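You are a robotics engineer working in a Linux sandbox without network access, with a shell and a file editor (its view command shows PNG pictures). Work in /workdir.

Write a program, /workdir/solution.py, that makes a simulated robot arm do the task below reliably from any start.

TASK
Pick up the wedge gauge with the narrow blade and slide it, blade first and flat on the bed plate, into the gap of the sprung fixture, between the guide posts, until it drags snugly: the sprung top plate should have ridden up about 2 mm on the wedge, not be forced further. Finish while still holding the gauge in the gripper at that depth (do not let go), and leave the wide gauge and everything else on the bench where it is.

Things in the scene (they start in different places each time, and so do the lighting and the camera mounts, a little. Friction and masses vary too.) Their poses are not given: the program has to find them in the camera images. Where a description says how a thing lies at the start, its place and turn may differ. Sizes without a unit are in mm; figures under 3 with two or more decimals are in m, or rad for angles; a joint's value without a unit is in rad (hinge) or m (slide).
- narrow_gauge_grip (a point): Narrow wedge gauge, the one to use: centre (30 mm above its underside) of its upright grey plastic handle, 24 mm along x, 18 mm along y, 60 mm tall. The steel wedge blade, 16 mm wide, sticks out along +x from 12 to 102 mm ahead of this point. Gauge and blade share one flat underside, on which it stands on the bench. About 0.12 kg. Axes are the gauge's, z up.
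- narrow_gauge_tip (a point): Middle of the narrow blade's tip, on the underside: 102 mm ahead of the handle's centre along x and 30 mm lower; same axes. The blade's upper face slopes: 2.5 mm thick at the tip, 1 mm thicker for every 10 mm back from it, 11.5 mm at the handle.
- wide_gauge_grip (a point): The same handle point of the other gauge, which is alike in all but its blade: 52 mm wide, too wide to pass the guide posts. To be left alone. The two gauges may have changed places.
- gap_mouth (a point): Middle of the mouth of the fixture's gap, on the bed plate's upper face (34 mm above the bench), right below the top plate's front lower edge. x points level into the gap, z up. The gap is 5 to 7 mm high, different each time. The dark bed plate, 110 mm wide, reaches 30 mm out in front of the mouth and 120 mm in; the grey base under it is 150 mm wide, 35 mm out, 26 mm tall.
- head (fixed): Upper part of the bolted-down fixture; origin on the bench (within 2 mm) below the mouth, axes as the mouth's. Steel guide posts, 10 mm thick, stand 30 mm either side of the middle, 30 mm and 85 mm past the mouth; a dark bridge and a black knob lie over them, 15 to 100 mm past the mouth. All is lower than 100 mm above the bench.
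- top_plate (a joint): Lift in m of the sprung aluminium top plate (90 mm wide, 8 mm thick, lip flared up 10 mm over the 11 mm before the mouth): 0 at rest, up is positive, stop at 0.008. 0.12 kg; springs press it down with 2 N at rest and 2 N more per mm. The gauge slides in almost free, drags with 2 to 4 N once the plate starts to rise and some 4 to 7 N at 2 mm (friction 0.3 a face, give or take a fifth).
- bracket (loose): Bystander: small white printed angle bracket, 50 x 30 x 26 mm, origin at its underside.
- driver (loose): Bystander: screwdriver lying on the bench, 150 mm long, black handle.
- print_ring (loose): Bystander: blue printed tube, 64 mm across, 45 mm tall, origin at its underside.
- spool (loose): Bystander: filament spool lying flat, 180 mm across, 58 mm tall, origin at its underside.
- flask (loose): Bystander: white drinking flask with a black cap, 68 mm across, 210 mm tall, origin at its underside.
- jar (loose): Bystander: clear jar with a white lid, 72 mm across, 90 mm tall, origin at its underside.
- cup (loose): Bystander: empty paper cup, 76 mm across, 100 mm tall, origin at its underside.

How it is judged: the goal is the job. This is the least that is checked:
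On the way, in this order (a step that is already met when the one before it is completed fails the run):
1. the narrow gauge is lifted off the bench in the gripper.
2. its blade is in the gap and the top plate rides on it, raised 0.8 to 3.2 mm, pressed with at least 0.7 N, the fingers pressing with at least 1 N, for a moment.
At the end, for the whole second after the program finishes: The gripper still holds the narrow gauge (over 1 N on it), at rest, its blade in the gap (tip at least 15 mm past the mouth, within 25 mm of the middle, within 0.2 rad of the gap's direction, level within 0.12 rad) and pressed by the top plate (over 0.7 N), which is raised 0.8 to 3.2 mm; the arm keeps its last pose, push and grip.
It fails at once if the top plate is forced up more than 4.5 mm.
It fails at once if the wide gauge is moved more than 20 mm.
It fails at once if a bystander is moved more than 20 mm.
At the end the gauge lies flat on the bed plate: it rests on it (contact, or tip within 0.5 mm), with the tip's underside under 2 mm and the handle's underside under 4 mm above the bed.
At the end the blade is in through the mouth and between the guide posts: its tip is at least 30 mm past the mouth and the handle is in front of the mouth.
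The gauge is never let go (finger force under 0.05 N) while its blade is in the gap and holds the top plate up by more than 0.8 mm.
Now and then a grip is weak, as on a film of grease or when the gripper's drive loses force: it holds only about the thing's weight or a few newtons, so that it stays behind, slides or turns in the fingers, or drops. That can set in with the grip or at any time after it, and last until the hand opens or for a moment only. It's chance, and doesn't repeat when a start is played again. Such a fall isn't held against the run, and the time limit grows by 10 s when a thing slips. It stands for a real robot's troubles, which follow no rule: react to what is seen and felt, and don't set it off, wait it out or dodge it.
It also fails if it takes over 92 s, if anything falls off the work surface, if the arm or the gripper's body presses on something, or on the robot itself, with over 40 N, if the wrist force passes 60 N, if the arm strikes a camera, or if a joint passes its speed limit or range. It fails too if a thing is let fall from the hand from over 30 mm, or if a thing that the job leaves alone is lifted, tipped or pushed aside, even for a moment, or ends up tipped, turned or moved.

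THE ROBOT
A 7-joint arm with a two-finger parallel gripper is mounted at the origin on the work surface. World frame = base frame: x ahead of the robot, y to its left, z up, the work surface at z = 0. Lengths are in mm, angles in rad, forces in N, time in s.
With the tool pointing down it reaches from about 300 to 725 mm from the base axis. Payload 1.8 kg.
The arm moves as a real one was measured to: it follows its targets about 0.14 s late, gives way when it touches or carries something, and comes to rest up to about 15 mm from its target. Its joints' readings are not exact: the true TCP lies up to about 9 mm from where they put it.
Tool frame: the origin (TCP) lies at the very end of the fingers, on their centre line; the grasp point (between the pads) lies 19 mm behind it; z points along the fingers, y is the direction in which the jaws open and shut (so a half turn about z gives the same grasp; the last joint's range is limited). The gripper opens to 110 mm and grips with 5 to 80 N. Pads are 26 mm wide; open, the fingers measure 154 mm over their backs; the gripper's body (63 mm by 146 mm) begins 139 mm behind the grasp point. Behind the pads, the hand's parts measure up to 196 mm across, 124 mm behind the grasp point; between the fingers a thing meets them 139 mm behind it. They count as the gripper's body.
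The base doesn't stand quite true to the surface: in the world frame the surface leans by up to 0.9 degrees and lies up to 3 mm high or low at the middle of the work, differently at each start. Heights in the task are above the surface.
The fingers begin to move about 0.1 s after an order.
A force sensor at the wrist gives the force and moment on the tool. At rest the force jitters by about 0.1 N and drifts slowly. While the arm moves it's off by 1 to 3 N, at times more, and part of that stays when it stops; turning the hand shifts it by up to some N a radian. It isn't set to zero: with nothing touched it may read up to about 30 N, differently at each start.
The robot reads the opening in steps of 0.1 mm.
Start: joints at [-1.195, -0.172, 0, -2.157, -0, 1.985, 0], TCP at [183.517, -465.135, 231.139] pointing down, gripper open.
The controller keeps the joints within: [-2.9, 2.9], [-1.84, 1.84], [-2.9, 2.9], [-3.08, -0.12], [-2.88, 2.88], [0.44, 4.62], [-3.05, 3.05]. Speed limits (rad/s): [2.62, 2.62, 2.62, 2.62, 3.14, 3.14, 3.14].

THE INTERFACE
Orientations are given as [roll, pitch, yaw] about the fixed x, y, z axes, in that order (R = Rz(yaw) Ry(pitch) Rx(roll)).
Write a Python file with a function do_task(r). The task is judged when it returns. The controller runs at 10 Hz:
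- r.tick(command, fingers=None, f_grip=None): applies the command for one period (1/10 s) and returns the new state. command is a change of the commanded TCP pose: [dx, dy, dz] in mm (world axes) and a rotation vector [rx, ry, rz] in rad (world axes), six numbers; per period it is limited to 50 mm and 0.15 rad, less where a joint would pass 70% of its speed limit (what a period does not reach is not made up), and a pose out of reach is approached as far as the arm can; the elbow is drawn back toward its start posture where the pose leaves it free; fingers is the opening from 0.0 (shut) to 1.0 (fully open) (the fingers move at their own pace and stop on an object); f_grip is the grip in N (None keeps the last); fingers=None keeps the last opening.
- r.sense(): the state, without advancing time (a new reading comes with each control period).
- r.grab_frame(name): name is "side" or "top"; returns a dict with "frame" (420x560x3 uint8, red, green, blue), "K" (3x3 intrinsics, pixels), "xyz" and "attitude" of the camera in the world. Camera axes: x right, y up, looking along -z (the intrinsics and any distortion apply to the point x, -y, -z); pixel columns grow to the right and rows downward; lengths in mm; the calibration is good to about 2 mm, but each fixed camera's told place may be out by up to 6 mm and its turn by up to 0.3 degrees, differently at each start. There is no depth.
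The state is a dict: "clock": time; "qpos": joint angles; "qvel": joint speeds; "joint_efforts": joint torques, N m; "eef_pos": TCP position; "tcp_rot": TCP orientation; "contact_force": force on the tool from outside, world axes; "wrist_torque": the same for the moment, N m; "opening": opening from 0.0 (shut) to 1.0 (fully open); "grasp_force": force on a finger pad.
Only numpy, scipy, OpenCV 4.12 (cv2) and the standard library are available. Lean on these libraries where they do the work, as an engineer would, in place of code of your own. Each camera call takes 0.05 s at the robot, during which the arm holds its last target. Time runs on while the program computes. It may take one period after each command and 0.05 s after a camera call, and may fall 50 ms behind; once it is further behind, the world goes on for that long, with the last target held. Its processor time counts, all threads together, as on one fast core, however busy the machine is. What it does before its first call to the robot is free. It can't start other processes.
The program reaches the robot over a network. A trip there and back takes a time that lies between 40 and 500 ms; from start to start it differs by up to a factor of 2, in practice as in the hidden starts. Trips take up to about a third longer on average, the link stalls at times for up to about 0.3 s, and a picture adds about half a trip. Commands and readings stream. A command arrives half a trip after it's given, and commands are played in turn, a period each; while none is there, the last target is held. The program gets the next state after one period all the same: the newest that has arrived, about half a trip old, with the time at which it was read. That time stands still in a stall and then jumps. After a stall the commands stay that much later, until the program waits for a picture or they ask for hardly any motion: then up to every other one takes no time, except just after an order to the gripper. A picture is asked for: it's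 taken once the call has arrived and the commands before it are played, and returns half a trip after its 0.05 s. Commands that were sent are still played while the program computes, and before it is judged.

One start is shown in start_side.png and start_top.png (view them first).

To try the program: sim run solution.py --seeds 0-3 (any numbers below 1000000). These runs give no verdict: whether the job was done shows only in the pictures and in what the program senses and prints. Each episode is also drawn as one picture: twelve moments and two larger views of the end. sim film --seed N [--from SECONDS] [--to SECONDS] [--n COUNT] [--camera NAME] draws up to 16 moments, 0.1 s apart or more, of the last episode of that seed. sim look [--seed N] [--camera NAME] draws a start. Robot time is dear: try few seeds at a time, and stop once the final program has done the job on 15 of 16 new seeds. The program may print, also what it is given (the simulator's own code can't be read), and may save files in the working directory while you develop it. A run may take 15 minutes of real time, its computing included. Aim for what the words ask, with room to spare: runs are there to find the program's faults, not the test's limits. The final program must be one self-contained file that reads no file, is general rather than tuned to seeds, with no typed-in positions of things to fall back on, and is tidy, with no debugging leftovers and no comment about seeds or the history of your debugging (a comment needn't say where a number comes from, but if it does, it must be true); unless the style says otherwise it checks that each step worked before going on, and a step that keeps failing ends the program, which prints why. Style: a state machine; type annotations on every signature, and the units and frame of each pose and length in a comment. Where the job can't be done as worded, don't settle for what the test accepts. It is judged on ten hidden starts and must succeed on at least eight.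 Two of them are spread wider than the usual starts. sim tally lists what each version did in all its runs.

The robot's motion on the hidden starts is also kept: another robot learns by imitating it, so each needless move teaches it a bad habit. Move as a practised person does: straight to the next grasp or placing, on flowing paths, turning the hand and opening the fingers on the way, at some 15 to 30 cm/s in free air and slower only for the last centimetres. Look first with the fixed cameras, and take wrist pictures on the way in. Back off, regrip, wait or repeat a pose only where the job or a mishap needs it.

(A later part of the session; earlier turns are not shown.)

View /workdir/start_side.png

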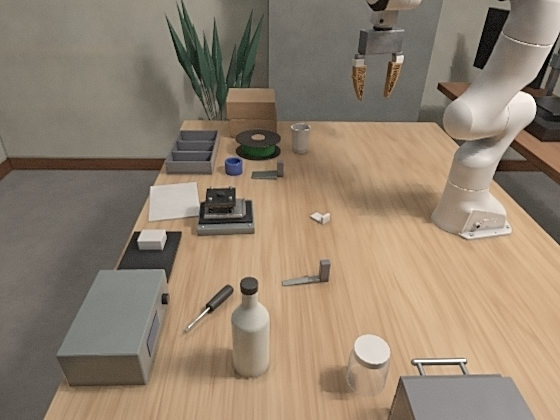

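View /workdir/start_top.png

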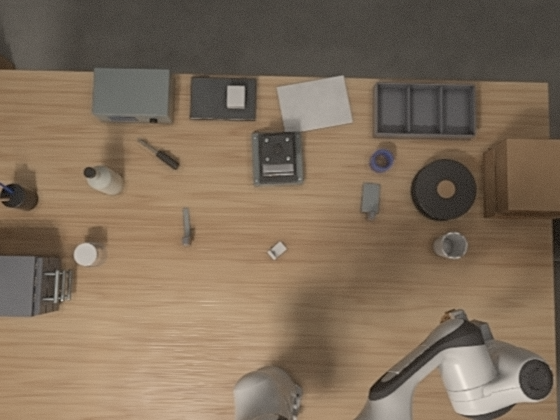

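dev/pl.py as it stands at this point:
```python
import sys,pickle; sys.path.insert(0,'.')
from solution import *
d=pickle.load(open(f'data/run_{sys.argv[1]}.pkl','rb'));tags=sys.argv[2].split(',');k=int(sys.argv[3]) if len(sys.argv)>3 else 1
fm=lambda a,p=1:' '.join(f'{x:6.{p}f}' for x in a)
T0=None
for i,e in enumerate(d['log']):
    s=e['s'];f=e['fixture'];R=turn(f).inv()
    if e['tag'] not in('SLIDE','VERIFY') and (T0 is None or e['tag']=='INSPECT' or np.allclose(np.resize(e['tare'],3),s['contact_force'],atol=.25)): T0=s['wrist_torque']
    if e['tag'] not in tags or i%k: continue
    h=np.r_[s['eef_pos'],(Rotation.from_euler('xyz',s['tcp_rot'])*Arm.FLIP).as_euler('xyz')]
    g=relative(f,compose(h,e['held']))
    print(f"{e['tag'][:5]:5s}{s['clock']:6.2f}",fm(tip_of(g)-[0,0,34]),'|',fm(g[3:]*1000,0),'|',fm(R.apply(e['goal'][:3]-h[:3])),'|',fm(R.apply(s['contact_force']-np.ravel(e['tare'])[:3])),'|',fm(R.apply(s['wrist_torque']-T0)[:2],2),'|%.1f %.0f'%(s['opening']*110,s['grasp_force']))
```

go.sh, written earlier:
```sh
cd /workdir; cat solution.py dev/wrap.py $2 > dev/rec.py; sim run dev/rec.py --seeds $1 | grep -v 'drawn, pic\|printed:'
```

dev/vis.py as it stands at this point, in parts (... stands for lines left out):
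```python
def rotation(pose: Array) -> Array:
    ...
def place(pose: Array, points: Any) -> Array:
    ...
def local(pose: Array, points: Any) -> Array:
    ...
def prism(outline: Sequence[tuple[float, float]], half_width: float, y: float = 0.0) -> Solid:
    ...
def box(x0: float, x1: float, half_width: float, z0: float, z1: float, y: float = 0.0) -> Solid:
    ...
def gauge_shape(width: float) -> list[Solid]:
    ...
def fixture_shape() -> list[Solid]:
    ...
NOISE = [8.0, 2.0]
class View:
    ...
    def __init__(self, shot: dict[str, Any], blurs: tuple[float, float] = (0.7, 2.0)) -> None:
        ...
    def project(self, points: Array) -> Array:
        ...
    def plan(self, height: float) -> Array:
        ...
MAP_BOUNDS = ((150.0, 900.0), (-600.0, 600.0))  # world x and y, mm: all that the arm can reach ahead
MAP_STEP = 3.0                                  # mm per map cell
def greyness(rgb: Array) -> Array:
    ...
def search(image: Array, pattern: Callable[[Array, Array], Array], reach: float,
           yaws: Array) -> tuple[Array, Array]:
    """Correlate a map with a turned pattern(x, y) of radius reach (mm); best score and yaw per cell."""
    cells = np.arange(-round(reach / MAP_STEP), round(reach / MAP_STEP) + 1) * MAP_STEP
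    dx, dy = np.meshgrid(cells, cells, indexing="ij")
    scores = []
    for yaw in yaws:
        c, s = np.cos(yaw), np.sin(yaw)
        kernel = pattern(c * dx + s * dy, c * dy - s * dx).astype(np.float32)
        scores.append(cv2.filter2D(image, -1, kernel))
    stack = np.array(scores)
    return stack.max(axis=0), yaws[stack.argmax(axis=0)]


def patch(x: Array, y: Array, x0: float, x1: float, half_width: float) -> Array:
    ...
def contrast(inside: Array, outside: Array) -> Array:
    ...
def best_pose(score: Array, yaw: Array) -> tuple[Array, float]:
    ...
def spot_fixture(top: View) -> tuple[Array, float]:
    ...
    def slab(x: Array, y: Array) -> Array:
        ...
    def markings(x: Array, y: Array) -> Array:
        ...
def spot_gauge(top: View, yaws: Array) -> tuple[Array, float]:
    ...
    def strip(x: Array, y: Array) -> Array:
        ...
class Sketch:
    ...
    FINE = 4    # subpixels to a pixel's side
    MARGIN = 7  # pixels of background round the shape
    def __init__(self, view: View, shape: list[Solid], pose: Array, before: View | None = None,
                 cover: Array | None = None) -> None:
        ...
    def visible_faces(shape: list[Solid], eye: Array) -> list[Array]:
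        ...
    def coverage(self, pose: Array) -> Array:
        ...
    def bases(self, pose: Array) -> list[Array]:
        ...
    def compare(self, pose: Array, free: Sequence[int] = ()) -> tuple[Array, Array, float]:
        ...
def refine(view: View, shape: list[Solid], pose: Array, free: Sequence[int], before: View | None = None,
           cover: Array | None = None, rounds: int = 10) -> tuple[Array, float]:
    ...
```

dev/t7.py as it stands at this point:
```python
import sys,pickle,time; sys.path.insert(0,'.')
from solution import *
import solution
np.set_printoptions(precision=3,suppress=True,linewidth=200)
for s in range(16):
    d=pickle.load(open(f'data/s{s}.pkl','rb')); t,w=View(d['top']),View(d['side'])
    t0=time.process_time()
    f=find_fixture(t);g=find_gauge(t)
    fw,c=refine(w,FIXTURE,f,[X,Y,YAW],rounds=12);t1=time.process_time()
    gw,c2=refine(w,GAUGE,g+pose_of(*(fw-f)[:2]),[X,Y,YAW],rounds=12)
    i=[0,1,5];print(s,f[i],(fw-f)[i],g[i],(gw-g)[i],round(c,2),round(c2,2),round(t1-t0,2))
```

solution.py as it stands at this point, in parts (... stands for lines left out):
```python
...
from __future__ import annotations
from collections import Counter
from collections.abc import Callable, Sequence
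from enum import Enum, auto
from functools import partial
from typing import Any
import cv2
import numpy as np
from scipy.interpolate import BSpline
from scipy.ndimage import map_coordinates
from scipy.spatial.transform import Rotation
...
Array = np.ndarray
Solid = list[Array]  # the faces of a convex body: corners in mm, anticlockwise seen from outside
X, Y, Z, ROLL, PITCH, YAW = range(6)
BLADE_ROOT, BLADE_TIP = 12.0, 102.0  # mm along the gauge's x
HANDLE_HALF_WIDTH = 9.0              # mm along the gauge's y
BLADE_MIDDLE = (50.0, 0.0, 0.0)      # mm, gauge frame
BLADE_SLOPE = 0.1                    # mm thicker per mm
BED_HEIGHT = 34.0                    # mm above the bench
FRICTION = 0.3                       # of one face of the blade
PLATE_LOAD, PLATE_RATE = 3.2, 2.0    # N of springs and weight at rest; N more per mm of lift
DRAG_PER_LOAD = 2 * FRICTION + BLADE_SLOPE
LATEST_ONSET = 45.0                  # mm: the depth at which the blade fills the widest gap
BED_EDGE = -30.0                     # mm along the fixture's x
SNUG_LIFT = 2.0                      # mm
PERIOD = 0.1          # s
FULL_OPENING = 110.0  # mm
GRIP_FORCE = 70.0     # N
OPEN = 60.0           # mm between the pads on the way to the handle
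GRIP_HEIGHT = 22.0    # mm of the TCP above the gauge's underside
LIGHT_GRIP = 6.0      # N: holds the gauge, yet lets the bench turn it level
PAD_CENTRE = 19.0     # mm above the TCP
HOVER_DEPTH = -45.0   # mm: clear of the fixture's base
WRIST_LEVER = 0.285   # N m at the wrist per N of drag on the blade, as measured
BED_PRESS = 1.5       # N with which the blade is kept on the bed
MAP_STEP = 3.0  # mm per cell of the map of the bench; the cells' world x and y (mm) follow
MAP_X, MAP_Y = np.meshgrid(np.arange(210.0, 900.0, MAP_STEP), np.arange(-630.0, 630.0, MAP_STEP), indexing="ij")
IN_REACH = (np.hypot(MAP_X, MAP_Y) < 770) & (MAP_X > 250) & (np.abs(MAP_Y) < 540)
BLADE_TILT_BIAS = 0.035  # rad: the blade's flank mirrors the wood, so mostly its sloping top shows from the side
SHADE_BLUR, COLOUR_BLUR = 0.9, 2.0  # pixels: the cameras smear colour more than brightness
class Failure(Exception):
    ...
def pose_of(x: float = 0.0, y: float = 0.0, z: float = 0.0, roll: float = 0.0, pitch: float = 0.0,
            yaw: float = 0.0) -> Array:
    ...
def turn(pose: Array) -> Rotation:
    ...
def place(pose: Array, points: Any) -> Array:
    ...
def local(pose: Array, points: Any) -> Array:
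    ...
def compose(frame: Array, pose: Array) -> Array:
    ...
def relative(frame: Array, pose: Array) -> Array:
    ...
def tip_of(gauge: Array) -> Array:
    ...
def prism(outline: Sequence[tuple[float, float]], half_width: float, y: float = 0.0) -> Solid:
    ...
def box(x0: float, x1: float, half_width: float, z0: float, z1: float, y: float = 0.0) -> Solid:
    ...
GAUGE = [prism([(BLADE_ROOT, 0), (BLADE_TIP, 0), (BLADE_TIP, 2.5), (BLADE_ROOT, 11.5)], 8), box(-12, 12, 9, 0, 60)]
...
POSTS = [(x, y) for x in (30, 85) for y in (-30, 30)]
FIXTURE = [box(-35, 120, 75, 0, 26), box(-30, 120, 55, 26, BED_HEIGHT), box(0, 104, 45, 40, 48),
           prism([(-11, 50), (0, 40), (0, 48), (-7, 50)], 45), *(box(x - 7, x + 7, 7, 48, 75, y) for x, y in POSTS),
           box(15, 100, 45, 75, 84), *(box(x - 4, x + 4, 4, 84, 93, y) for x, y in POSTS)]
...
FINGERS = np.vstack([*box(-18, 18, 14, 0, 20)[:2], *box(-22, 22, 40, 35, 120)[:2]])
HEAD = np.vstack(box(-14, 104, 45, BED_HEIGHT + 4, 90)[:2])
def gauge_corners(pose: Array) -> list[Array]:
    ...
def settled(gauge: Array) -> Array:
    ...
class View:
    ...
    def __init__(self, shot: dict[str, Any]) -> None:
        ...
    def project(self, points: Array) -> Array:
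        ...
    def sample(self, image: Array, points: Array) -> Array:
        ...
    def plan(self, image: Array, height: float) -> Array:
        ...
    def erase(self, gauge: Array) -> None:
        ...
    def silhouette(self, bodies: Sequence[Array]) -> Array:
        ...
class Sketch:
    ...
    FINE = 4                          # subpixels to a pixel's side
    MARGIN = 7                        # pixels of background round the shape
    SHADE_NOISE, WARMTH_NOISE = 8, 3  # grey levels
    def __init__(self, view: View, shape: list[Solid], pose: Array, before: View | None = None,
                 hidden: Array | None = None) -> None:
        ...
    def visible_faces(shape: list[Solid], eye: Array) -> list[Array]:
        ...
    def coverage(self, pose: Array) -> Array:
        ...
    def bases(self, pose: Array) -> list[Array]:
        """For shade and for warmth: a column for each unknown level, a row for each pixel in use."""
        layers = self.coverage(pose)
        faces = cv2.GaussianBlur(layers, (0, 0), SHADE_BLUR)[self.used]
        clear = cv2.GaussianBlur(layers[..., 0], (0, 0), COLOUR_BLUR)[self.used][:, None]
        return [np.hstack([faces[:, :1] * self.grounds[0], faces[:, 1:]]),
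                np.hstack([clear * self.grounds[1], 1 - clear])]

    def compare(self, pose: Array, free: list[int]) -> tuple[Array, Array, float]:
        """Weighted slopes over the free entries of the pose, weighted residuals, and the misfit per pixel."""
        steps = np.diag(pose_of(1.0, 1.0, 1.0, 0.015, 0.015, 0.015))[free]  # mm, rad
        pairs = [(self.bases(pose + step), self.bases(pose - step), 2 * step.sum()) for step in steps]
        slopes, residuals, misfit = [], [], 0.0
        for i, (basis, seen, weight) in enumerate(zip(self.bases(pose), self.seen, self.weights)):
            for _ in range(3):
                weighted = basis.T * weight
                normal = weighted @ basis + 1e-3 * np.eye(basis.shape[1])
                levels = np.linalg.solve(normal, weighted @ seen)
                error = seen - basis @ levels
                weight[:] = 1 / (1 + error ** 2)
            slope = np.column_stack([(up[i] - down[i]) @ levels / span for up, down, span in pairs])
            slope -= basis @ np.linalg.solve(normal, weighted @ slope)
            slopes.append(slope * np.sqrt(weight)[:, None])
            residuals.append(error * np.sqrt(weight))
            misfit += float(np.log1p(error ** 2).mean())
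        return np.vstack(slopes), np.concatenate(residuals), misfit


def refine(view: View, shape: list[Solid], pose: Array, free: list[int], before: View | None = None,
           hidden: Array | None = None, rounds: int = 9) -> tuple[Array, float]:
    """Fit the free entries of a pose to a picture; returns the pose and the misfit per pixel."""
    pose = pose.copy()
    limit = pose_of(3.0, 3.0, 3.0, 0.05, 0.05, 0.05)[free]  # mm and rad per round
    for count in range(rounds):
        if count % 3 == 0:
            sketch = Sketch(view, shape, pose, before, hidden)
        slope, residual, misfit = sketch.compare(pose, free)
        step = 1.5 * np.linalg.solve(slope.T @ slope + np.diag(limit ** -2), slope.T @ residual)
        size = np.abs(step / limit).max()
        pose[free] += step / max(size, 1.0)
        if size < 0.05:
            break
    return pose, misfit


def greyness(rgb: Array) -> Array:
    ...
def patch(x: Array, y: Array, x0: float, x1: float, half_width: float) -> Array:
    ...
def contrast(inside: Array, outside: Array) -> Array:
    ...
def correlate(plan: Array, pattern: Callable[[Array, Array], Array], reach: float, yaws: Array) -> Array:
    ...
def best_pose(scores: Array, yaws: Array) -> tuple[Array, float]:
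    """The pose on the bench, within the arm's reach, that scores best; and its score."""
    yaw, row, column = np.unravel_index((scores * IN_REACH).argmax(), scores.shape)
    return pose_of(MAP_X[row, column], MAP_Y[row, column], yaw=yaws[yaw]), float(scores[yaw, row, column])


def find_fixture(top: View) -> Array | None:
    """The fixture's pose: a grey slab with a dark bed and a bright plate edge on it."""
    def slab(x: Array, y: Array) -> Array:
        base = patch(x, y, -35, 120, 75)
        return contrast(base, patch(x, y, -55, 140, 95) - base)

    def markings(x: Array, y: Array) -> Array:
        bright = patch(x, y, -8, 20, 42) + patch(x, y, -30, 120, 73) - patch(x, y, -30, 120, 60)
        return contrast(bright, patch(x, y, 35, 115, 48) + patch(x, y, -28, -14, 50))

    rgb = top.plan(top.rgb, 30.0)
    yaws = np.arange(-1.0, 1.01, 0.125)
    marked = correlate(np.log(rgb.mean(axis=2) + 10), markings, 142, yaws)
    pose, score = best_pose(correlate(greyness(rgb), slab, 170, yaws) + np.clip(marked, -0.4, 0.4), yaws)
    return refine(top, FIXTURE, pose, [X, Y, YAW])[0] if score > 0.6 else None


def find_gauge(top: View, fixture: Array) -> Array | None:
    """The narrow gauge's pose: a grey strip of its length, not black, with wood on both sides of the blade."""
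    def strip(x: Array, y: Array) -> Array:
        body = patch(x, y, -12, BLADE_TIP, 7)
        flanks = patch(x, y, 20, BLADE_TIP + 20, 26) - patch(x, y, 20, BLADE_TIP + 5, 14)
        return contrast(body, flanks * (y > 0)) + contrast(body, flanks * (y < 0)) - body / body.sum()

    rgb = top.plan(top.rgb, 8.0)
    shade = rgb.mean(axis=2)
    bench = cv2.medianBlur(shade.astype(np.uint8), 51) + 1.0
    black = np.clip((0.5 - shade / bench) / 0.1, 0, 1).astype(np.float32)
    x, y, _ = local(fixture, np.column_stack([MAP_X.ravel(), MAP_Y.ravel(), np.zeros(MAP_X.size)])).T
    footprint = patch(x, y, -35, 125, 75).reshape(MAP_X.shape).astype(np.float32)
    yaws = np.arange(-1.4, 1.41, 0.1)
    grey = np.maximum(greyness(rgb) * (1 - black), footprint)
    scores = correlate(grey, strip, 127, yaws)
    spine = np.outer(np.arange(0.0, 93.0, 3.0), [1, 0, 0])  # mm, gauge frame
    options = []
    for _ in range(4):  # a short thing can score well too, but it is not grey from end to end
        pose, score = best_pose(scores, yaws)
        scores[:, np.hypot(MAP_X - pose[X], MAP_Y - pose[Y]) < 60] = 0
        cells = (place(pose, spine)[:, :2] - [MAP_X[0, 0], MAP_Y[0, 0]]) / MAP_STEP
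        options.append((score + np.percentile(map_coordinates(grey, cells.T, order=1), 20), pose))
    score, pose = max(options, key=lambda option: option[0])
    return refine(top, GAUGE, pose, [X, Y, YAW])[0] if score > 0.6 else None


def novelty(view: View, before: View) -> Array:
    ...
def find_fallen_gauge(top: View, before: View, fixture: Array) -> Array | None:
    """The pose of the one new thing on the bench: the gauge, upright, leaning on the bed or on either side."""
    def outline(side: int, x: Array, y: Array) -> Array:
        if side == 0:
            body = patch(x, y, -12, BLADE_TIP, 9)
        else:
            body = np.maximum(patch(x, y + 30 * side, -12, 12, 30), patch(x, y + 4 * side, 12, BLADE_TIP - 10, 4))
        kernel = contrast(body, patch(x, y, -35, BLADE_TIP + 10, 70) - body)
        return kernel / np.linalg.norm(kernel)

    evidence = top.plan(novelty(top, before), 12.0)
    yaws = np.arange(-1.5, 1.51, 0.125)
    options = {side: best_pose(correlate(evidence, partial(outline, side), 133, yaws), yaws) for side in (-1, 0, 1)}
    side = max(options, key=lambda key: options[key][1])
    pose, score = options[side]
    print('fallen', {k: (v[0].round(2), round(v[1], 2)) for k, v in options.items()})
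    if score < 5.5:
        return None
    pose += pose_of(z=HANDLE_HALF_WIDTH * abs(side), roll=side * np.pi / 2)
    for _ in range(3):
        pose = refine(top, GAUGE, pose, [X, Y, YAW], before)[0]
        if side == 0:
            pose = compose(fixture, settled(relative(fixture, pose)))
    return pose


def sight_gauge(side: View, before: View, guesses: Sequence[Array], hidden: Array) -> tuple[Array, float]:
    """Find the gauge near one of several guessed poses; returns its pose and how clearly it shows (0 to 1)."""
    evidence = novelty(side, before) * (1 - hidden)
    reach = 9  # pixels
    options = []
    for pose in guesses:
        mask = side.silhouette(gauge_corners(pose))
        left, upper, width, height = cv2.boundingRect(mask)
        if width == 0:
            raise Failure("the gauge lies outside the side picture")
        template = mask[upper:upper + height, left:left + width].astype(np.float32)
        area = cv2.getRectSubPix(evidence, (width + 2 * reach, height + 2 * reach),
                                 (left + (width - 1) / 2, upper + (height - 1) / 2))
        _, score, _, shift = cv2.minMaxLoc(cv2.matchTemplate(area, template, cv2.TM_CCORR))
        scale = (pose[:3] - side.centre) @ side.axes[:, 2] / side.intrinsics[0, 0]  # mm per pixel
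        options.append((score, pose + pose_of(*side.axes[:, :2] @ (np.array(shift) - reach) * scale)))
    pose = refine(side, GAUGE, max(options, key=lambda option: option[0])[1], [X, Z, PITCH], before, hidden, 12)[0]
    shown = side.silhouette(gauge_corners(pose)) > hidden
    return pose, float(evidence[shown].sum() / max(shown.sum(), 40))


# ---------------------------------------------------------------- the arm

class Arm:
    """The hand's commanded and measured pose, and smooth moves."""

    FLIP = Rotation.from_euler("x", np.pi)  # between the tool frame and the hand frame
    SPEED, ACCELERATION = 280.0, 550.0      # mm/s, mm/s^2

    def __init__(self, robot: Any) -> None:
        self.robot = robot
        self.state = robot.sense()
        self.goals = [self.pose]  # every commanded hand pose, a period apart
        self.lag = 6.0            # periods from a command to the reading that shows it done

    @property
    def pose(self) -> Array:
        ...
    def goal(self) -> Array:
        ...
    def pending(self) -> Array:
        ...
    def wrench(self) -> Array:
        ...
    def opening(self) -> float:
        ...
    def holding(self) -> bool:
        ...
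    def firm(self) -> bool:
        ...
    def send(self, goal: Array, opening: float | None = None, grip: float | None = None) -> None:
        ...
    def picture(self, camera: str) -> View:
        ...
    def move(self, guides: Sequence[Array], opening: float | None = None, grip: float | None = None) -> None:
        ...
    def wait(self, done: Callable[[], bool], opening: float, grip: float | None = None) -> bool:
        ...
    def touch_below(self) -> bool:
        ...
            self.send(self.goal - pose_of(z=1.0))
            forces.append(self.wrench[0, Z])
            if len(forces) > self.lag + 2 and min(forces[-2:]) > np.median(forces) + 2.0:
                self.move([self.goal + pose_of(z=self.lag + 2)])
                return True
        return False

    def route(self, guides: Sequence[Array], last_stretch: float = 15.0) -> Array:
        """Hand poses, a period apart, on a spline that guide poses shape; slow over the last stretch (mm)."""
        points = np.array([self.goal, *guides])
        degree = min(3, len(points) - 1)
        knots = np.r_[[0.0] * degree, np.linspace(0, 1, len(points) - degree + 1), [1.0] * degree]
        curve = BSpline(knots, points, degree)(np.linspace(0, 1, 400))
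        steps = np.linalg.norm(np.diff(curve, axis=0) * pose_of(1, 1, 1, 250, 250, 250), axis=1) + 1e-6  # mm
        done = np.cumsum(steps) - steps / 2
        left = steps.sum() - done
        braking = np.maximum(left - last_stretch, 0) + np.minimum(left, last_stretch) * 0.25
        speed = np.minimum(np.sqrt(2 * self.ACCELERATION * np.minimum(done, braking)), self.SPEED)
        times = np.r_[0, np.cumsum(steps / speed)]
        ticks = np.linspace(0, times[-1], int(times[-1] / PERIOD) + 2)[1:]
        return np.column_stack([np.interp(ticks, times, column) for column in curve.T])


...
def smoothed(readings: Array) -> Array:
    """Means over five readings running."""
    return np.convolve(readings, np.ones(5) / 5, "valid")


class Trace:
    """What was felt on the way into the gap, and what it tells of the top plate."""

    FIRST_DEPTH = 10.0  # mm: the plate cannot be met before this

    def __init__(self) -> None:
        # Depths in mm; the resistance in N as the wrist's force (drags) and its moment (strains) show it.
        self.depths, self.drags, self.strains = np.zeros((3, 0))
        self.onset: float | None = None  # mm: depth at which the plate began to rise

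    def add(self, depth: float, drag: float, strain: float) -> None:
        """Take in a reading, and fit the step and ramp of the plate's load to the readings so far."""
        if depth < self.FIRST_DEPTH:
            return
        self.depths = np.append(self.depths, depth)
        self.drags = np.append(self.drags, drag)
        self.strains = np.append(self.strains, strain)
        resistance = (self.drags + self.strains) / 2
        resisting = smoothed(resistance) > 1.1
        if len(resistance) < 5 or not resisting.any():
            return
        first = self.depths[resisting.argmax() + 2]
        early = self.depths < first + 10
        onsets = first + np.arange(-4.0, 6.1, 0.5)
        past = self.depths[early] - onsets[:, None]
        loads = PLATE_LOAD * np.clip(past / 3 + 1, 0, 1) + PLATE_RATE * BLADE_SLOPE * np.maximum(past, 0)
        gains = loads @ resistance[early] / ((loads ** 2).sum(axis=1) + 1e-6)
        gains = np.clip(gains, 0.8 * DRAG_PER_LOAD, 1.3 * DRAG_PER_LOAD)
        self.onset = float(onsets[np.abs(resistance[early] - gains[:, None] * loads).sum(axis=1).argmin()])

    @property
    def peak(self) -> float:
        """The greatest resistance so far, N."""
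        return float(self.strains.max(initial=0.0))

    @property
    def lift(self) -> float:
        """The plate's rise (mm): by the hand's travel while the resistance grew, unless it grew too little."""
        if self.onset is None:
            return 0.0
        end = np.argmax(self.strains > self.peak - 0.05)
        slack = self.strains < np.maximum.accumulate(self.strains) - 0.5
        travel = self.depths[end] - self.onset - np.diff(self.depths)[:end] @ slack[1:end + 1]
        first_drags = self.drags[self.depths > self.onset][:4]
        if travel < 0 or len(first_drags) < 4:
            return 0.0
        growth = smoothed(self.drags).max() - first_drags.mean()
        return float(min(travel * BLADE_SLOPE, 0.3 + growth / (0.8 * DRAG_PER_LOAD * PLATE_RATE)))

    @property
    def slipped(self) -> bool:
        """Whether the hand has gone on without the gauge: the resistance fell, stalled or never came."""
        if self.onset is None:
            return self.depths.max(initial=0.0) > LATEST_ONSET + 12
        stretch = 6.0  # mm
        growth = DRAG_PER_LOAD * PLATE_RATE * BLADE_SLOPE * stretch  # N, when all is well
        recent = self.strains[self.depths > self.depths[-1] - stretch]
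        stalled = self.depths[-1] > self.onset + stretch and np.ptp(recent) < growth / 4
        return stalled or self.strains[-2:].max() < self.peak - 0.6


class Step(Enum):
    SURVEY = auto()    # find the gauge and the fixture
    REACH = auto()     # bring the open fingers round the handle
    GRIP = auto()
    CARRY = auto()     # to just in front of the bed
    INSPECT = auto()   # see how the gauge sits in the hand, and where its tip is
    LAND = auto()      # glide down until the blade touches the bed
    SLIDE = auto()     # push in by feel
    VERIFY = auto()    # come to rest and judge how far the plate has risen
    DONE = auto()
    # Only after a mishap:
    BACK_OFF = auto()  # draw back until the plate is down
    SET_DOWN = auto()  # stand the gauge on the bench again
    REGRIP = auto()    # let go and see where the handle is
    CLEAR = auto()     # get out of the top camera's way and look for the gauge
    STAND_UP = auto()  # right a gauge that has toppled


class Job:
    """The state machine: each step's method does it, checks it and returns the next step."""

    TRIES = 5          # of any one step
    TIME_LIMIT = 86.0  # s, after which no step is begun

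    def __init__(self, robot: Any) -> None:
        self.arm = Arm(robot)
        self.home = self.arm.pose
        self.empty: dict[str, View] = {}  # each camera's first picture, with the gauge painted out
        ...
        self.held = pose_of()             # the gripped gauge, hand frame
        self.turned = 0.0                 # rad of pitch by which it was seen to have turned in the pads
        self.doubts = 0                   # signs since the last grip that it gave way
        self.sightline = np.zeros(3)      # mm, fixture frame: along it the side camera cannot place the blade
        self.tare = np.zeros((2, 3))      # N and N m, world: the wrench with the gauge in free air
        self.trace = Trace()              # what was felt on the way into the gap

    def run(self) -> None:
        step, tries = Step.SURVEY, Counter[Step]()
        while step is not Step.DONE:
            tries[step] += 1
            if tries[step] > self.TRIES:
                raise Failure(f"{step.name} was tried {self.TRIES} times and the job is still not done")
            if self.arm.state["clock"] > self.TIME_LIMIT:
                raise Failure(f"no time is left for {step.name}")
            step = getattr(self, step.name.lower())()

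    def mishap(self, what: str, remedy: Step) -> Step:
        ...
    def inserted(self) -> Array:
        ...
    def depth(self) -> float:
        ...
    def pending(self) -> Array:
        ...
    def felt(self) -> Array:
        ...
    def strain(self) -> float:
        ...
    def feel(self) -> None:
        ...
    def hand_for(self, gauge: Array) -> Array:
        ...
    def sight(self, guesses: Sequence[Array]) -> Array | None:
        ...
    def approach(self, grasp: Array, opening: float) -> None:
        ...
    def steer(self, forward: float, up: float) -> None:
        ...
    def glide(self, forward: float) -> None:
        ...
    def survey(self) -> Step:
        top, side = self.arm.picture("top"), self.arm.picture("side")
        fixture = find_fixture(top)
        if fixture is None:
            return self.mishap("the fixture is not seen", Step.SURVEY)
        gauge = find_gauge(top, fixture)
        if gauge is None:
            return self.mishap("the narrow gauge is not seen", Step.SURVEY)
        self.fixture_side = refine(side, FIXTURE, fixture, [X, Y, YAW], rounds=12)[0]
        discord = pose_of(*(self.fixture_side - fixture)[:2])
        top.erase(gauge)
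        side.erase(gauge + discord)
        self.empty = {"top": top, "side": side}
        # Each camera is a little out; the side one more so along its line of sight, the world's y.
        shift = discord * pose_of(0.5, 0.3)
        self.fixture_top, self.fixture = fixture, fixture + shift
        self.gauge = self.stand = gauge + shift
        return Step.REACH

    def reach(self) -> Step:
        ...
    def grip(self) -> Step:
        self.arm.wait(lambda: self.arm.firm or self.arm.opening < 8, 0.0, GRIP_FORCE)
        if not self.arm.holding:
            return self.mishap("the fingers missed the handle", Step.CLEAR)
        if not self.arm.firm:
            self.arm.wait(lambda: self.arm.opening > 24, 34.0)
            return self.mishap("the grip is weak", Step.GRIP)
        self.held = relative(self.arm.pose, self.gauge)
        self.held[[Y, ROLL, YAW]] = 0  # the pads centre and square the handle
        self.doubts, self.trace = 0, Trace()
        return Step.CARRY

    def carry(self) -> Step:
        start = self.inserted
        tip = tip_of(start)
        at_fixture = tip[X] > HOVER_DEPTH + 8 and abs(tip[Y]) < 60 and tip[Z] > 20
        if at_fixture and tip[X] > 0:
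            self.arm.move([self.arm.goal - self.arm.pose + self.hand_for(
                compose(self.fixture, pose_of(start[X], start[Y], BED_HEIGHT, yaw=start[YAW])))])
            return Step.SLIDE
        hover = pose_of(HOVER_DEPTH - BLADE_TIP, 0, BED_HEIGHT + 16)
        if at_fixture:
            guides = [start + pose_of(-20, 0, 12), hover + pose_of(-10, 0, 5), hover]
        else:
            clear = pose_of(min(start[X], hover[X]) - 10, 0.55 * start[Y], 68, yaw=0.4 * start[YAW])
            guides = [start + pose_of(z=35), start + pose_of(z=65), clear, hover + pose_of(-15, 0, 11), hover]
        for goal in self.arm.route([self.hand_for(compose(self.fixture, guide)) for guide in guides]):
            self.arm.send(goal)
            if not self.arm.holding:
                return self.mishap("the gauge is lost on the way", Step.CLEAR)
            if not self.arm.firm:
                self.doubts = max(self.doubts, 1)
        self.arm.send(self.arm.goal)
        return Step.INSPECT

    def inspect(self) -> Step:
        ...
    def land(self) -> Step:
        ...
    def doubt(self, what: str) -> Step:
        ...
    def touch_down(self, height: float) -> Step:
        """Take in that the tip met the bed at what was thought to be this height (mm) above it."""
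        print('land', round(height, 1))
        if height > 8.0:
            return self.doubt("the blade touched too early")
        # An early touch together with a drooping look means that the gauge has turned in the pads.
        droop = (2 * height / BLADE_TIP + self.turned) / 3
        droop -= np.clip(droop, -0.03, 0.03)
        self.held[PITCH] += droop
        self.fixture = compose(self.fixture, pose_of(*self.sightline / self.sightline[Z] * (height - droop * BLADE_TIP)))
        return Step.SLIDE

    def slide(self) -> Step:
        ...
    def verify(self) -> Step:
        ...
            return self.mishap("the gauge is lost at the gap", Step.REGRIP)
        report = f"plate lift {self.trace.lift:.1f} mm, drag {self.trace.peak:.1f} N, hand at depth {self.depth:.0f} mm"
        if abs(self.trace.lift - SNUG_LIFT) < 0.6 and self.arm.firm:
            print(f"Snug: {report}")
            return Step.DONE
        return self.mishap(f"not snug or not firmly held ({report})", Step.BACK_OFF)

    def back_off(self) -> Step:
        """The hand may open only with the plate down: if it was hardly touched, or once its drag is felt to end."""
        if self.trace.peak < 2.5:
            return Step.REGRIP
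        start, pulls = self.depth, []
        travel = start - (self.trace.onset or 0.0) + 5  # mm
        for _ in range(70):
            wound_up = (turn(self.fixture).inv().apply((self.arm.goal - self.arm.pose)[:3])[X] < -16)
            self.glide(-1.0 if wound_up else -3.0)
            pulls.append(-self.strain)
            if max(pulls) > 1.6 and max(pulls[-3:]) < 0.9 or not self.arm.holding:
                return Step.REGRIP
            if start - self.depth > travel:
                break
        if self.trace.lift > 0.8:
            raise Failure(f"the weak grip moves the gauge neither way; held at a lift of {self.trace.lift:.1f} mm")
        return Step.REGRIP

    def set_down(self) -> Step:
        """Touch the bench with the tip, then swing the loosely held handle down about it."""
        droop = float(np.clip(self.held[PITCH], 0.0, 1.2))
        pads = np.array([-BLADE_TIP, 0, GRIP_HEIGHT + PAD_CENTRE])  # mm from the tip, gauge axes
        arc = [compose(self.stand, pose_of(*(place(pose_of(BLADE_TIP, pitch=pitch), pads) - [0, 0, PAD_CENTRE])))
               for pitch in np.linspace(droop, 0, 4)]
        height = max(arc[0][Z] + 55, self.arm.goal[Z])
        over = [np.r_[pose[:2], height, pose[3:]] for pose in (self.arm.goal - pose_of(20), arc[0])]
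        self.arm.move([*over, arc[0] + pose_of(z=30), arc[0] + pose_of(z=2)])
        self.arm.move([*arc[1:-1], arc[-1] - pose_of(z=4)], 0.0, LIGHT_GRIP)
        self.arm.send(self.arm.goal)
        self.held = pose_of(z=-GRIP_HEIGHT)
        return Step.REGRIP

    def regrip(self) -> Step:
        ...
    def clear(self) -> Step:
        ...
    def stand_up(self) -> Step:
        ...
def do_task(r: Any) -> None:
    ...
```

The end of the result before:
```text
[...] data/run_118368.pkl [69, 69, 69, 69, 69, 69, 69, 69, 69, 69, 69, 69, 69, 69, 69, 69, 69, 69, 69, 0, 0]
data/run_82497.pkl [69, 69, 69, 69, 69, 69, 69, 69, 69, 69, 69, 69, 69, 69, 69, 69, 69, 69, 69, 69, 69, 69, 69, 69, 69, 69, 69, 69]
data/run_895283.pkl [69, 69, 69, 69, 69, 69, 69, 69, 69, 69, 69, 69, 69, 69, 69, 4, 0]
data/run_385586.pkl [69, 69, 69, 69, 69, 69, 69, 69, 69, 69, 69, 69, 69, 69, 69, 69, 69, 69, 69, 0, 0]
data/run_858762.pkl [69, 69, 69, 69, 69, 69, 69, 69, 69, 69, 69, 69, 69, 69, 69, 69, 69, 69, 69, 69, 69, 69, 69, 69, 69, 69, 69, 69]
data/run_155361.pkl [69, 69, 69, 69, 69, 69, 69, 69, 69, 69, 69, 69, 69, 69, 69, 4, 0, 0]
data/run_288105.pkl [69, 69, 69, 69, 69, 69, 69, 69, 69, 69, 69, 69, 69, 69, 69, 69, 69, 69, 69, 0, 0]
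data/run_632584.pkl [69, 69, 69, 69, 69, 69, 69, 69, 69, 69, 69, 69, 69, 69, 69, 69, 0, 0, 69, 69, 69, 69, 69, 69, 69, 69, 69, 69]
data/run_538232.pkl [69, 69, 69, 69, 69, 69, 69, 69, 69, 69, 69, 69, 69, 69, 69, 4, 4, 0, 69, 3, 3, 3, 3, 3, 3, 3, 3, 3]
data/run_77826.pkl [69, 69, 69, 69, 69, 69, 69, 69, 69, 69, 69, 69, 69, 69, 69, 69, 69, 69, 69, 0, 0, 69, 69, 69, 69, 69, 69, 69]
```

```bash
cd /workdir && python dev/pl.py 538232 CARRY,GRIP,INSPECT | cut -c1-170 | sed -n 15,75p
```

```text
CARRY  7.24  -97.3 -139.8  -34.3 |      5      5    349 |   -4.0   36.2   64.4 |    3.3    2.3   -0.0 |   0.29  -0.19 |15.8 70
CARRY  7.33  -97.2 -140.2  -33.5 |      4      5    349 |   -3.4   59.5   65.2 |    3.7    2.0   -2.8 |  -0.02  -0.01 |15.8 70
CARRY  7.40  -98.1 -140.4  -31.7 |      6      7    349 |    0.9   83.2   62.9 |    3.7    1.0   -3.8 |  -0.03   0.04 |15.8 70
CARRY  7.53  -99.1 -140.0  -19.3 |     13     11    344 |    7.9  106.0   49.2 |    3.2    0.8   -3.6 |  -0.15   0.04 |15.8 70
CARRY  7.62  -97.6 -137.6   -4.1 |     14     10    329 |   14.6  124.3   32.7 |    2.2    2.0   -3.1 |  -0.21   0.11 |15.8 70
CARRY  7.72  -93.3 -131.5   12.8 |      9      8    291 |   19.1  131.7   14.0 |    4.3    0.1   -2.5 |  -0.31   0.05 |15.8 70
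CARRY  7.82  -88.6 -118.9   23.1 |      3      6    248 |   22.5  127.3    1.7 |    3.3    1.7   -1.3 |  -0.23   0.04 |15.8 70
CARRY  7.92  -84.9  -97.3   26.8 |      3      8    202 |   25.3  109.1   -4.5 |    2.8    1.8   -2.3 |  -0.07   0.04 |15.8 70
CARRY  8.00  -82.5  -76.7   25.7 |      6     13    165 |   27.3   89.1   -5.9 |    5.0    3.5   -1.4 |   0.05   0.08 |15.8 70
CARRY  8.10  -78.0  -53.5   23.0 |      7     18    126 |   26.5   64.5   -5.4 |    4.4    2.1   -3.1 |   0.10  -0.00 |17.7 5
CARRY  8.14  -75.6  -44.8   21.8 |      6     19    111 |   26.9   55.6   -5.9 |    5.8    3.1   -2.6 |   0.13   0.03 |17.7 5
CARRY  8.22  -70.7  -31.3   20.1 |      5     19     88 |   24.0   40.2   -5.4 |    4.8    4.3   -2.3 |   0.14  -0.00 |22.6 0
GRIP  32.44  -81.1   -6.6  -17.1 |     15      6     42 |    0.6   -2.4  -19.2 |    3.4    3.4   -2.4 |  -0.01   0.03 |60.0 0
GRIP  32.54  -81.4   -7.1  -26.5 |     18      8     41 |    0.8   -2.0  -10.0 |    3.1    1.9   -2.0 |  -0.03   0.03 |60.0 0
GRIP  32.70  -80.6   -7.4  -32.3 |     18      8     41 |    0.1   -1.7   -4.2 |    3.6    1.6   -1.4 |  -0.02   0.02 |60.0 0
GRIP  32.80  -80.0   -7.4  -33.3 |     16      7     41 |   -0.5   -1.7   -3.1 |    3.2    1.4   -1.8 |  -0.02   0.01 |60.0 0
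GRIP  32.90  -79.8   -7.2  -33.8 |     16      6     42 |   -0.8   -1.9   -2.5 |    3.6    1.6   -1.5 |  -0.01   0.02 |60.0 0
GRIP  32.99  -79.8   -7.2  -34.0 |     15      6     42 |   -0.7   -1.9   -2.3 |    3.7    1.6   -1.4 |  -0.01   0.02 |60.0 0
GRIP  33.08  -79.8   -7.3  -34.0 |     15      6     42 |   -0.7   -1.8   -2.3 |    3.7    1.6   -1.3 |  -0.01   0.01 |45.8 0
GRIP  33.17  -79.8   -7.8  -34.0 |     14      6     42 |   -0.7   -1.3   -2.3 |    3.3    1.7    0.7 |   0.19   0.11 |15.7 69
CARRY 33.29  -78.9   -7.8  -34.0 |     13     -0     42 |   -0.8   -1.3   -2.3 |    2.4    2.0    3.3 |   0.18   0.39 |15.7 69
CARRY 33.41  -78.9   -7.8  -34.0 |     13      0     42 |   -0.7   -1.1    1.4 |    3.5    1.7   -1.1 |   0.02   0.02 |17.7 4
CARRY 33.51  -79.0   -7.8  -34.1 |     12      0     42 |   -0.5   -0.8   10.2 |    3.6    1.8   -1.1 |   0.02  -0.01 |17.8 3
CARRY 33.60  -79.0   -7.8  -34.2 |     12      1     43 |   -0.3   -0.4   24.4 |    3.7    1.9   -1.2 |   0.04  -0.01 |17.8 3
CARRY 33.70  -79.0   -7.8  -34.2 |     12      1     43 |   -0.4    0.2   43.8 |    3.6    1.7   -1.1 |   0.06  -0.02 |17.8 3
CARRY 33.77  -79.0   -7.8  -34.3 |     11      1     43 |   -3.8    2.6   64.7 |    3.5    1.7   -1.3 |   0.07  -0.02 |17.8 3
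CARRY 33.88  -79.1   -7.8  -34.3 |     11      1     43 |    7.4    9.3   63.7 |    3.6    1.6   -1.1 |   0.07  -0.02 |17.8 3
CARRY 34.01  -79.0   -7.9  -34.0 |     11      1     43 |   17.9   11.4   59.3 |    3.9    1.8   -2.1 |   0.08  -0.01 |17.8 3
CARRY 34.08  -79.5   -8.2  -32.2 |     11      4     43 |   24.2   12.3   54.2 |    3.7    2.1   -2.2 |   0.11   0.00 |17.8 3
CARRY 34.17  -80.4   -9.1  -24.1 |     12     12     42 |   29.3   13.5   42.8 |    3.8    1.8   -3.6 |   0.09   0.01 |17.7 3
CARRY 34.30  -80.2  -10.6   -2.9 |     10     16     40 |   32.0   14.9   19.2 |    3.2    3.1   -2.7 |  -0.01   0.08 |17.1 3
CARRY 34.33  -79.6  -10.8    2.2 |      8     15     39 |   33.3   15.0   12.9 |    3.0    1.5   -2.1 |  -0.02   0.10 |16.2 3
CARRY 34.49  -68.0   -7.8   25.9 |     -7     -4     24 |   23.1   10.1   -9.5 |    4.1    0.9    1.7 |   0.02   0.04 |0.6 0
GRIP  43.33  -79.5   -2.1  -22.7 |     17      1     33 |    0.7   -2.2  -13.7 |    2.1    1.1   -3.6 |  -0.02   0.03 |60.0 0
GRIP  43.42  -79.5   -2.4  -29.0 |     18      2     33 |    0.6   -1.8   -7.5 |    3.7    1.5   -2.7 |  -0.02   0.02 |60.0 0
GRIP  43.54  -78.8   -2.7  -32.4 |     17      2     33 |   -0.1   -1.6   -4.1 |    4.1    1.0   -1.3 |  -0.02   0.01 |60.0 0
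GRIP  43.64  -78.2   -2.6  -33.4 |     16      1     33 |   -0.6   -1.7   -3.0 |    3.9    1.3   -1.3 |  -0.02   0.02 |60.0 0
GRIP  43.73  -78.0   -2.5  -33.8 |     16      0     33 |   -0.8   -1.8   -2.5 |    3.6    1.5   -1.7 |  -0.01   0.01 |60.0 0
GRIP  43.86  -78.0   -2.4  -34.1 |     15      0     33 |   -0.8   -1.9   -2.2 |    3.6    1.6   -1.4 |  -0.00   0.02 |59.5 0
GRIP  43.96  -78.1   -2.6  -34.1 |     15      0     33 |   -0.8   -1.8   -2.2 |    3.3    0.9   -2.0 |  -0.34   0.05 |31.1 1
GRIP  44.06  -77.9   -3.0  -34.0 |     14     -0     33 |   -0.9   -1.3   -2.3 |    2.7    2.0    0.9 |   0.11   0.23 |14.9 70
CARRY 44.16  -78.1   -3.0  -34.0 |     13      0     34 |   -0.9   -1.3   -2.2 |    2.9    1.7    2.2 |   0.11   0.26 |14.9 70
CARRY 44.26  -78.1   -3.0  -34.0 |     13      0     34 |   -0.8   -1.2    1.3 |    2.3    1.6    3.2 |   0.16   0.32 |14.9 70
CARRY 44.35  -78.1   -2.9  -34.1 |     13      0     34 |   -0.6   -0.9   10.0 |    2.3    2.3    4.1 |   0.21   0.38 |14.9 70
CARRY 44.45  -78.1   -2.9  -34.1 |     13      1     34 |   -0.4   -0.5   23.9 |    2.3    2.2    4.5 |   0.26   0.45 |14.9 70
CARRY 44.48  -78.1   -2.9  -34.1 |     12      1     34 |   -0.3   -0.1   43.0 |    2.2    2.4    5.1 |   0.27   0.46 |14.9 70
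CARRY 44.58  -78.2   -2.9  -34.2 |     12      1     34 |   -3.3    1.1   63.7 |    1.7    2.6    5.8 |   0.32   0.51 |14.9 70
CARRY 44.68  -78.1   -2.9  -34.1 |     12      1     35 |    7.1    5.0   63.4 |    2.3    2.3    3.5 |   0.29   0.38 |14.9 70
CARRY 44.86  -78.3   -3.1  -33.4 |     12      2     35 |   17.6    6.3   58.5 |    3.2    1.8   -3.4 |  -0.00   0.00 |14.9 70
CARRY 44.96  -79.9   -3.5  -28.9 |     14     10     34 |   24.8    7.0   50.3 |    1.6    2.5   -3.4 |   0.00   0.04 |14.9 70
CARRY 45.06  -80.2   -5.1  -17.2 |     13     15     33 |   29.1    8.6   35.5 |    3.2    2.3   -3.0 |  -0.03  -0.03 |14.9 70
CARRY 45.14  -79.9   -6.3   -3.2 |     11     17     33 |   31.8    9.9   19.4 |    4.1    1.3   -2.0 |  -0.07   0.09 |14.9 70
CARRY 45.24  -75.8   -6.9   13.8 |      3      9     28 |   29.7    9.8    1.9 |    3.0    0.8   -2.0 |  -0.08   0.10 |14.9 70
CARRY 45.32  -70.2   -5.6   21.8 |     -2      0     22 |   25.1    7.8   -5.8 |    3.1    0.7   -0.3 |  -0.01   0.06 |14.9 70
```

```bash
cd /workdir && cat dev/t16.py; python dev/t16.py 2>&1 | tail -50
```

```text
import sys,pickle,glob,time; sys.path.insert(0,'.')
from solution import *
for f in sorted(glob.glob('data/run_*.pkl')):
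    d=pickle.load(open(f,'rb'))
    T=Trace();fl=None;T0=None
    for e in d['log']:
        s=e['s'];R=turn(e['fixture']).inv()
        if e['tag']=='LAND' and T0 is None: T0=s['wrist_torque']
        if e['tag'] in('SLIDE','VERIFY'):
            h=np.r_[s['eef_pos'],(Rotation.from_euler('xyz',s['tcp_rot'])*Arm.FLIP).as_euler('xyz')]
            F=R.apply(s['contact_force']-e['tare'].ravel()[:3]);m=R.apply(s['wrist_torque']-T0)[1]/.285
            T.add(tip_of(relative(e['fixture'],compose(h,e['held'])))[0],-F[0]-.3*F[2],m)
            if T.slipped and fl is None: fl=T.depths[-1]
    if T.onset: print(f[9:-4],'onset %.1f travel %.1f lift %.2f peak %.1f'%(T.onset,T.depths[-1]-T.onset,T.lift,T.peak),'bound %.2f'%(.3+(smoothed(T.drags).max()-T.drags[T.depths>T.onset][:4].mean())/1.12),'flag',fl)
292207 onset 45.8 travel 17.0 lift 1.70 peak 4.7 bound 1.80 flag None
33665 onset 33.3 travel 16.4 lift 1.64 peak 6.3 bound 2.45 flag None
3501_-21 onset 32.4 travel 19.2 lift 1.92 peak 6.3 bound 2.46 flag None
3607_-262 onset 41.6 travel 18.7 lift 1.87 peak 5.7 bound 2.43 flag None
3623_-14 onset 38.9 travel 19.7 lift 1.97 peak 6.3 bound 2.68 flag None
364887 onset 26.6 travel 17.6 lift 1.76 peak 4.8 bound 2.30 flag None
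414100 onset 42.0 travel 13.2 lift 1.32 peak 5.2 bound 1.43 flag None
425677 onset 31.8 travel 16.3 lift 1.63 peak 4.9 bound 1.81 flag None
440140 onset 48.8 travel 18.1 lift 1.81 peak 4.8 bound 1.98 flag None
526973 onset 30.5 travel 15.6 lift 1.56 peak 6.6 bound 2.05 flag None
538232 onset 38.6 travel 18.7 lift 1.87 peak 4.6 bound 2.23 flag None
632584 onset 39.6 travel 18.7 lift 1.87 peak 4.3 bound 2.41 flag None
665486 onset 42.4 travel 15.8 lift 1.58 peak 5.1 bound 1.78 flag None
749286 onset 38.7 travel 15.7 lift 1.47 peak 4.8 bound 1.64 flag None
764329 onset 40.1 travel 15.4 lift 1.54 peak 4.8 bound 1.70 flag None
7729 onset 36.9 travel 16.0 lift 1.60 peak 5.8 bound 2.15 flag None
77826 onset 41.8 travel 19.5 lift 1.94 peak 5.0 bound 2.25 flag None
82497 onset 28.0 travel 20.4 lift 1.06 peak 4.6 bound 1.06 flag 47.39398805357356
849656 onset 28.1 travel 15.4 lift 1.24 peak 4.1 bound 1.24 flag None
858762 onset 28.5 travel 19.7 lift 2.79 peak 5.4 bound 2.79 flag 40.530679406745385
```

```bash
cd /workdir && python - <<'E'
import re
s=open('solution.py').read()
s=re.sub(r"^ +print\('(fallen|inspect|land|regrip|settled)'.*\n","",s,flags=re.M)
def rep(a,b):
    global s
    assert s.count(a)==1,a
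    s=s.replace(a,b)
rep('''    def route(self, guides: Sequence[Array], last_stretch: float = 15.0) -> Array:
        """Hand poses, a period apart, on a spline that guide poses shape; slow over the last stretch (mm)."""''','''    def route(self, guides: Sequence[Array]) -> Array:
        """Hand poses, a period apart, on a spline that guide poses shape; slow over the last stretch."""''')
rep("pose_of(1, 1, 1, 250, 250, 250), axis=1) + 1e-6  # mm","self.PATH_SCALE, axis=1) + 1e-6  # mm")
rep("np.maximum(left - last_stretch, 0) + np.minimum(left, last_stretch) * 0.25","np.maximum(left - self.LAST_STRETCH, 0) + np.minimum(left, self.LAST_STRETCH) * 0.25")
rep('''    FLIP = Rotation.from_euler("x", np.pi)  # between the tool frame and the hand frame
    SPEED, ACCELERATION = 280.0, 550.0      # mm/s, mm/s^2
''','''    FLIP = Rotation.from_euler("x", np.pi)        # between the tool frame and the hand frame
    SPEED, ACCELERATION = 280.0, 550.0            # mm/s, mm/s^2
    LAST_STRETCH = 15.0                           # mm
    PATH_SCALE = pose_of(1, 1, 1, 450, 450, 250)  # mm of path that a mm or a rad counts for
''')
rep("0.3 + growth / (0.8","0.5 + growth / (0.8")
rep('''            self.arm.wait(lambda: self.arm.opening > 24, 34.0)
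            return self.mishap("the grip is weak", Step.GRIP)
''','''            return self.mishap("the grip is weak", Step.LOOSEN)
''')
rep('''        start = self.inserted
        tip = tip_of(start)
        at_fixture = tip[X] > HOVER_DEPTH + 8 and abs(tip[Y]) < 60 and tip[Z] > 20
        if at_fixture''','''        gripped, start = self.arm.goal, self.inserted
        tip = tip_of(start)
        at_fixture = tip[Z] > 20  # on or over the bed, not on the bench
        if at_fixture''')
rep('''            if not self.arm.firm:
                self.doubts = max(self.doubts, 1)
''','''            if not self.arm.firm:
                if not at_fixture and goal[Z] < gripped[Z] + 30:
                    self.arm.move([gripped], 0.0, LIGHT_GRIP)
                    return self.mishap("the grip gave way at the lift", Step.LOOSEN)
                self.doubts = max(self.doubts, 1)
''')
rep('''    BACK_OFF = auto()  # draw back''','''    LOOSEN = auto()    # open a little, to grip again on the spot
    BACK_OFF = auto()  # draw back''')
rep('''    def back_off(self) -> Step:''','''    def loosen(self) -> Step:
        if not self.arm.wait(lambda: self.arm.opening > 24, 34.0):
            return self.mishap("the fingers do not open", Step.LOOSEN)
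        return Step.GRIP

    def back_off(self) -> Step:''')
open('solution.py','w').write(s)
E
awk 'length>120{print FILENAME": "FNR}' solution.py; grep -n "print(" solution.py; python -m pyflakes solution.py 2>&1 | head
cp dev/fault.py dev/f_lift.py; cat >> dev/f_lift.py <<'E'
TRIG=lambda q,j:q.tag=='CARRY'
DUR,GAP,MASK=999,18.6,False
E
sed -n 250,266p solution.py
```

```text
solution.py: 840
645:        print(f"{self.arm.state['clock']:.1f} s: {what}; next {remedy.name}")
869:            print(f"Snug: {report}")
964:        print(f"Stopped: {failure}")
        for i, (basis, seen, weight) in enumerate(zip(self.bases(pose), self.seen, self.weights)):
            for _ in range(3):
                weighted = basis.T * weight
                normal = weighted @ basis + 1e-3 * np.eye(basis.shape[1])
                levels = np.linalg.solve(normal, weighted @ seen)
                error = seen - basis @ levels
                weight[:] = 1 / (1 + error ** 2)
            slope = np.column_stack([(up[i] - down[i]) @ levels / span for up, down, span in pairs])
            slope -= basis @ np.linalg.solve(normal, weighted @ slope)
            slopes.append(slope * np.sqrt(weight)[:, None])
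            residuals.append(error * np.sqrt(weight))
            misfit += float(np.log1p(error ** 2).mean())
        return np.vstack(slopes), np.concatenate(residuals), misfit


def refine(view: View, shape: list[Solid], pose: Array, free: list[int], before: View | None = None,
           hidden: Array | None = None, rounds: int = 9) -> tuple[Array, float]:
```

```bash
cd /workdir && python - <<'E'
s=open('solution.py').read()
def rep(a,b):
    global s
    assert s.count(a)==1,a
    s=s.replace(a,b)
rep('''-> tuple[Array, Array, float]:
        """Weighted slopes over the free entries of the pose, weighted residuals, and the misfit per pixel."""''','''-> tuple[Array, Array]:
        """Weighted slopes over the free entries of the pose, and weighted residuals."""''')
rep("slopes, residuals, misfit = [], [], 0.0","slopes, residuals = [], []")
rep("            misfit += float(np.log1p(error ** 2).mean())\n","")
rep("np.concatenate(residuals), misfit","np.concatenate(residuals)")
rep('''rounds: int = 9) -> tuple[Array, float]:
    """Fit the free entries of a pose to a picture; returns the pose and the misfit per pixel."""''','''rounds: int = 9) -> Array:
    """Fit the free entries of a shape's pose to a picture."""''')
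rep("slope, residual, misfit = sketch","slope, residual = sketch")
rep("    return pose, misfit\n","    return pose\n")
for a in ["refine(top, FIXTURE, pose, [X, Y, YAW])","refine(top, GAUGE, pose, [X, Y, YAW])","refine(top, GAUGE, pose, [X, Y, YAW], before)","before, hidden, 12)","rounds=12)"]:
    rep(a+"[0]",a)
rep('''        self.fixture = compose(self.fixture, pose_of(*self.sightline / self.sightline[Z] * (height - droop * BLADE_TIP)))
''','''        rise = height - droop * BLADE_TIP  # mm by which the bed is higher than was thought
        self.fixture = compose(self.fixture, pose_of(*self.sightline * rise / self.sightline[Z]))
''')
def doc(name,text):
    rep(f"    def {name}(self) -> Step:\n",f'    def {name}(self) -> Step:\n        """{text}"""\n')
rep("    def run(self) -> None:\n",'    def run(self) -> None:\n        """Go from step to step until the job is done; raises Failure if it cannot be."""\n')
doc("survey","Find the fixture and the narrow gauge with the fixed cameras.")
doc("reach","Bring the open fingers round the handle.")
doc("grip","Shut the fingers, and check the opening and the force.")
doc("carry","Lift the gauge and bring it in line with the gap; lengths in mm, fixture frame.")
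doc("inspect","See from the side how the gauge sits in the hand, and where its blade is.")
doc("land","Glide forward and down (mm per period) until the blade is felt to touch the bed.")
doc("slide","Push in along the bed until the wedge has gone far enough past the onset of the drag.")
doc("verify","Come to rest and judge how far the plate has risen.")
doc("loosen","Open a little (mm), to grip again on the spot.")
doc("regrip","Let go, rise off the handle and see where it stands; poses in the fixture frame.")
doc("clear","Get out of the top camera's way and look for the gauge.")
rep('''        """The hand may open only with the plate down: if it was hardly touched, or once its drag is felt to end."""''','''        """Draw back until the plate's drag is felt to end: the hand may open only with the plate down."""''')
a=s.index("class Step(Enum):");b=s.index("class Job:")
s=s[:a]+'''class Step(Enum):
    """The states; each is carried out by the method of Job that has its name."""

    SURVEY = auto()
    REACH = auto()
    GRIP = auto()
    CARRY = auto()
    INSPECT = auto()
    LAND = auto()
    SLIDE = auto()
    VERIFY = auto()
    DONE = auto()
    # Only after a mishap:
    LOOSEN = auto()
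    BACK_OFF = auto()
    SET_DOWN = auto()
    REGRIP = auto()
    CLEAR = auto()
    STAND_UP = auto()


'''+s[b:]
rep('''"""Touch the bench with the tip, then swing the loosely held handle down about it."""''','''"""Stand the gauge where it stood: touch the bench with the tip, and swing the handle down about it."""''')
open('solution.py','w').write(s)
E
awk 'length>120{print FILENAME": "FNR}' solution.py; python -c "import solution"; bash dev/go.sh 17 dev/f_lift.py; bash dev/go.sh 11 dev/f_slide.py
```

```text
seed 17: ran (57.16 s, 2.27 s of it while the program computed)
  peaks (forces smoothed over 0.04 s; joint_speed as a share of its limit): {'wrist_N': 20.61, 'joint_speed': 0.43}
       FAULT on at 6.2
      clarity 0.08 9.3 s: the gauge is not where the hand should have it; next SET_DOWN
      clarity 0.56 16.8 s: the fingers missed the handle; next CLEAR
    20.1 s: the gauge lies on its side; next STAND_UP
    42.8 s: the grip gave way at the lift; next LOOSEN
      clarity 0.74 Snug: plate lift 1.9 mm, drag 5.8 N, hand at depth 51 mm
    log 547404 lag 7.3 end [-51.282  -1.589  34.647  -0.006   0.016   0.002] [-6.1  0.1  2.6]
1 run
seed 11: ran (31.37 s, 1.21 s of it while the program computed)
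  peaks (forces smoothed over 0.04 s; joint_speed as a share of its limit): {'wrist_N': 7.08, 'joint_speed': 0.25}
      clarity 0.55    FAULT on at 14.3
    15.7 s: the grip gives way in the gap; next VERIFY
    16.5 s: not snug or not firmly held (plate lift 1.1 mm, drag 3.9 N, hand at depth 51 mm); next BACK_OFF
      clarity 0.43 Snug: plate lift 1.9 mm, drag 6.0 N, hand at depth 42 mm
    log 268064 lag 6.0 end [-59.799   0.398  37.086  -0.003   0.015   0.001] [-6.5  0.4  3.2]
1 run
```

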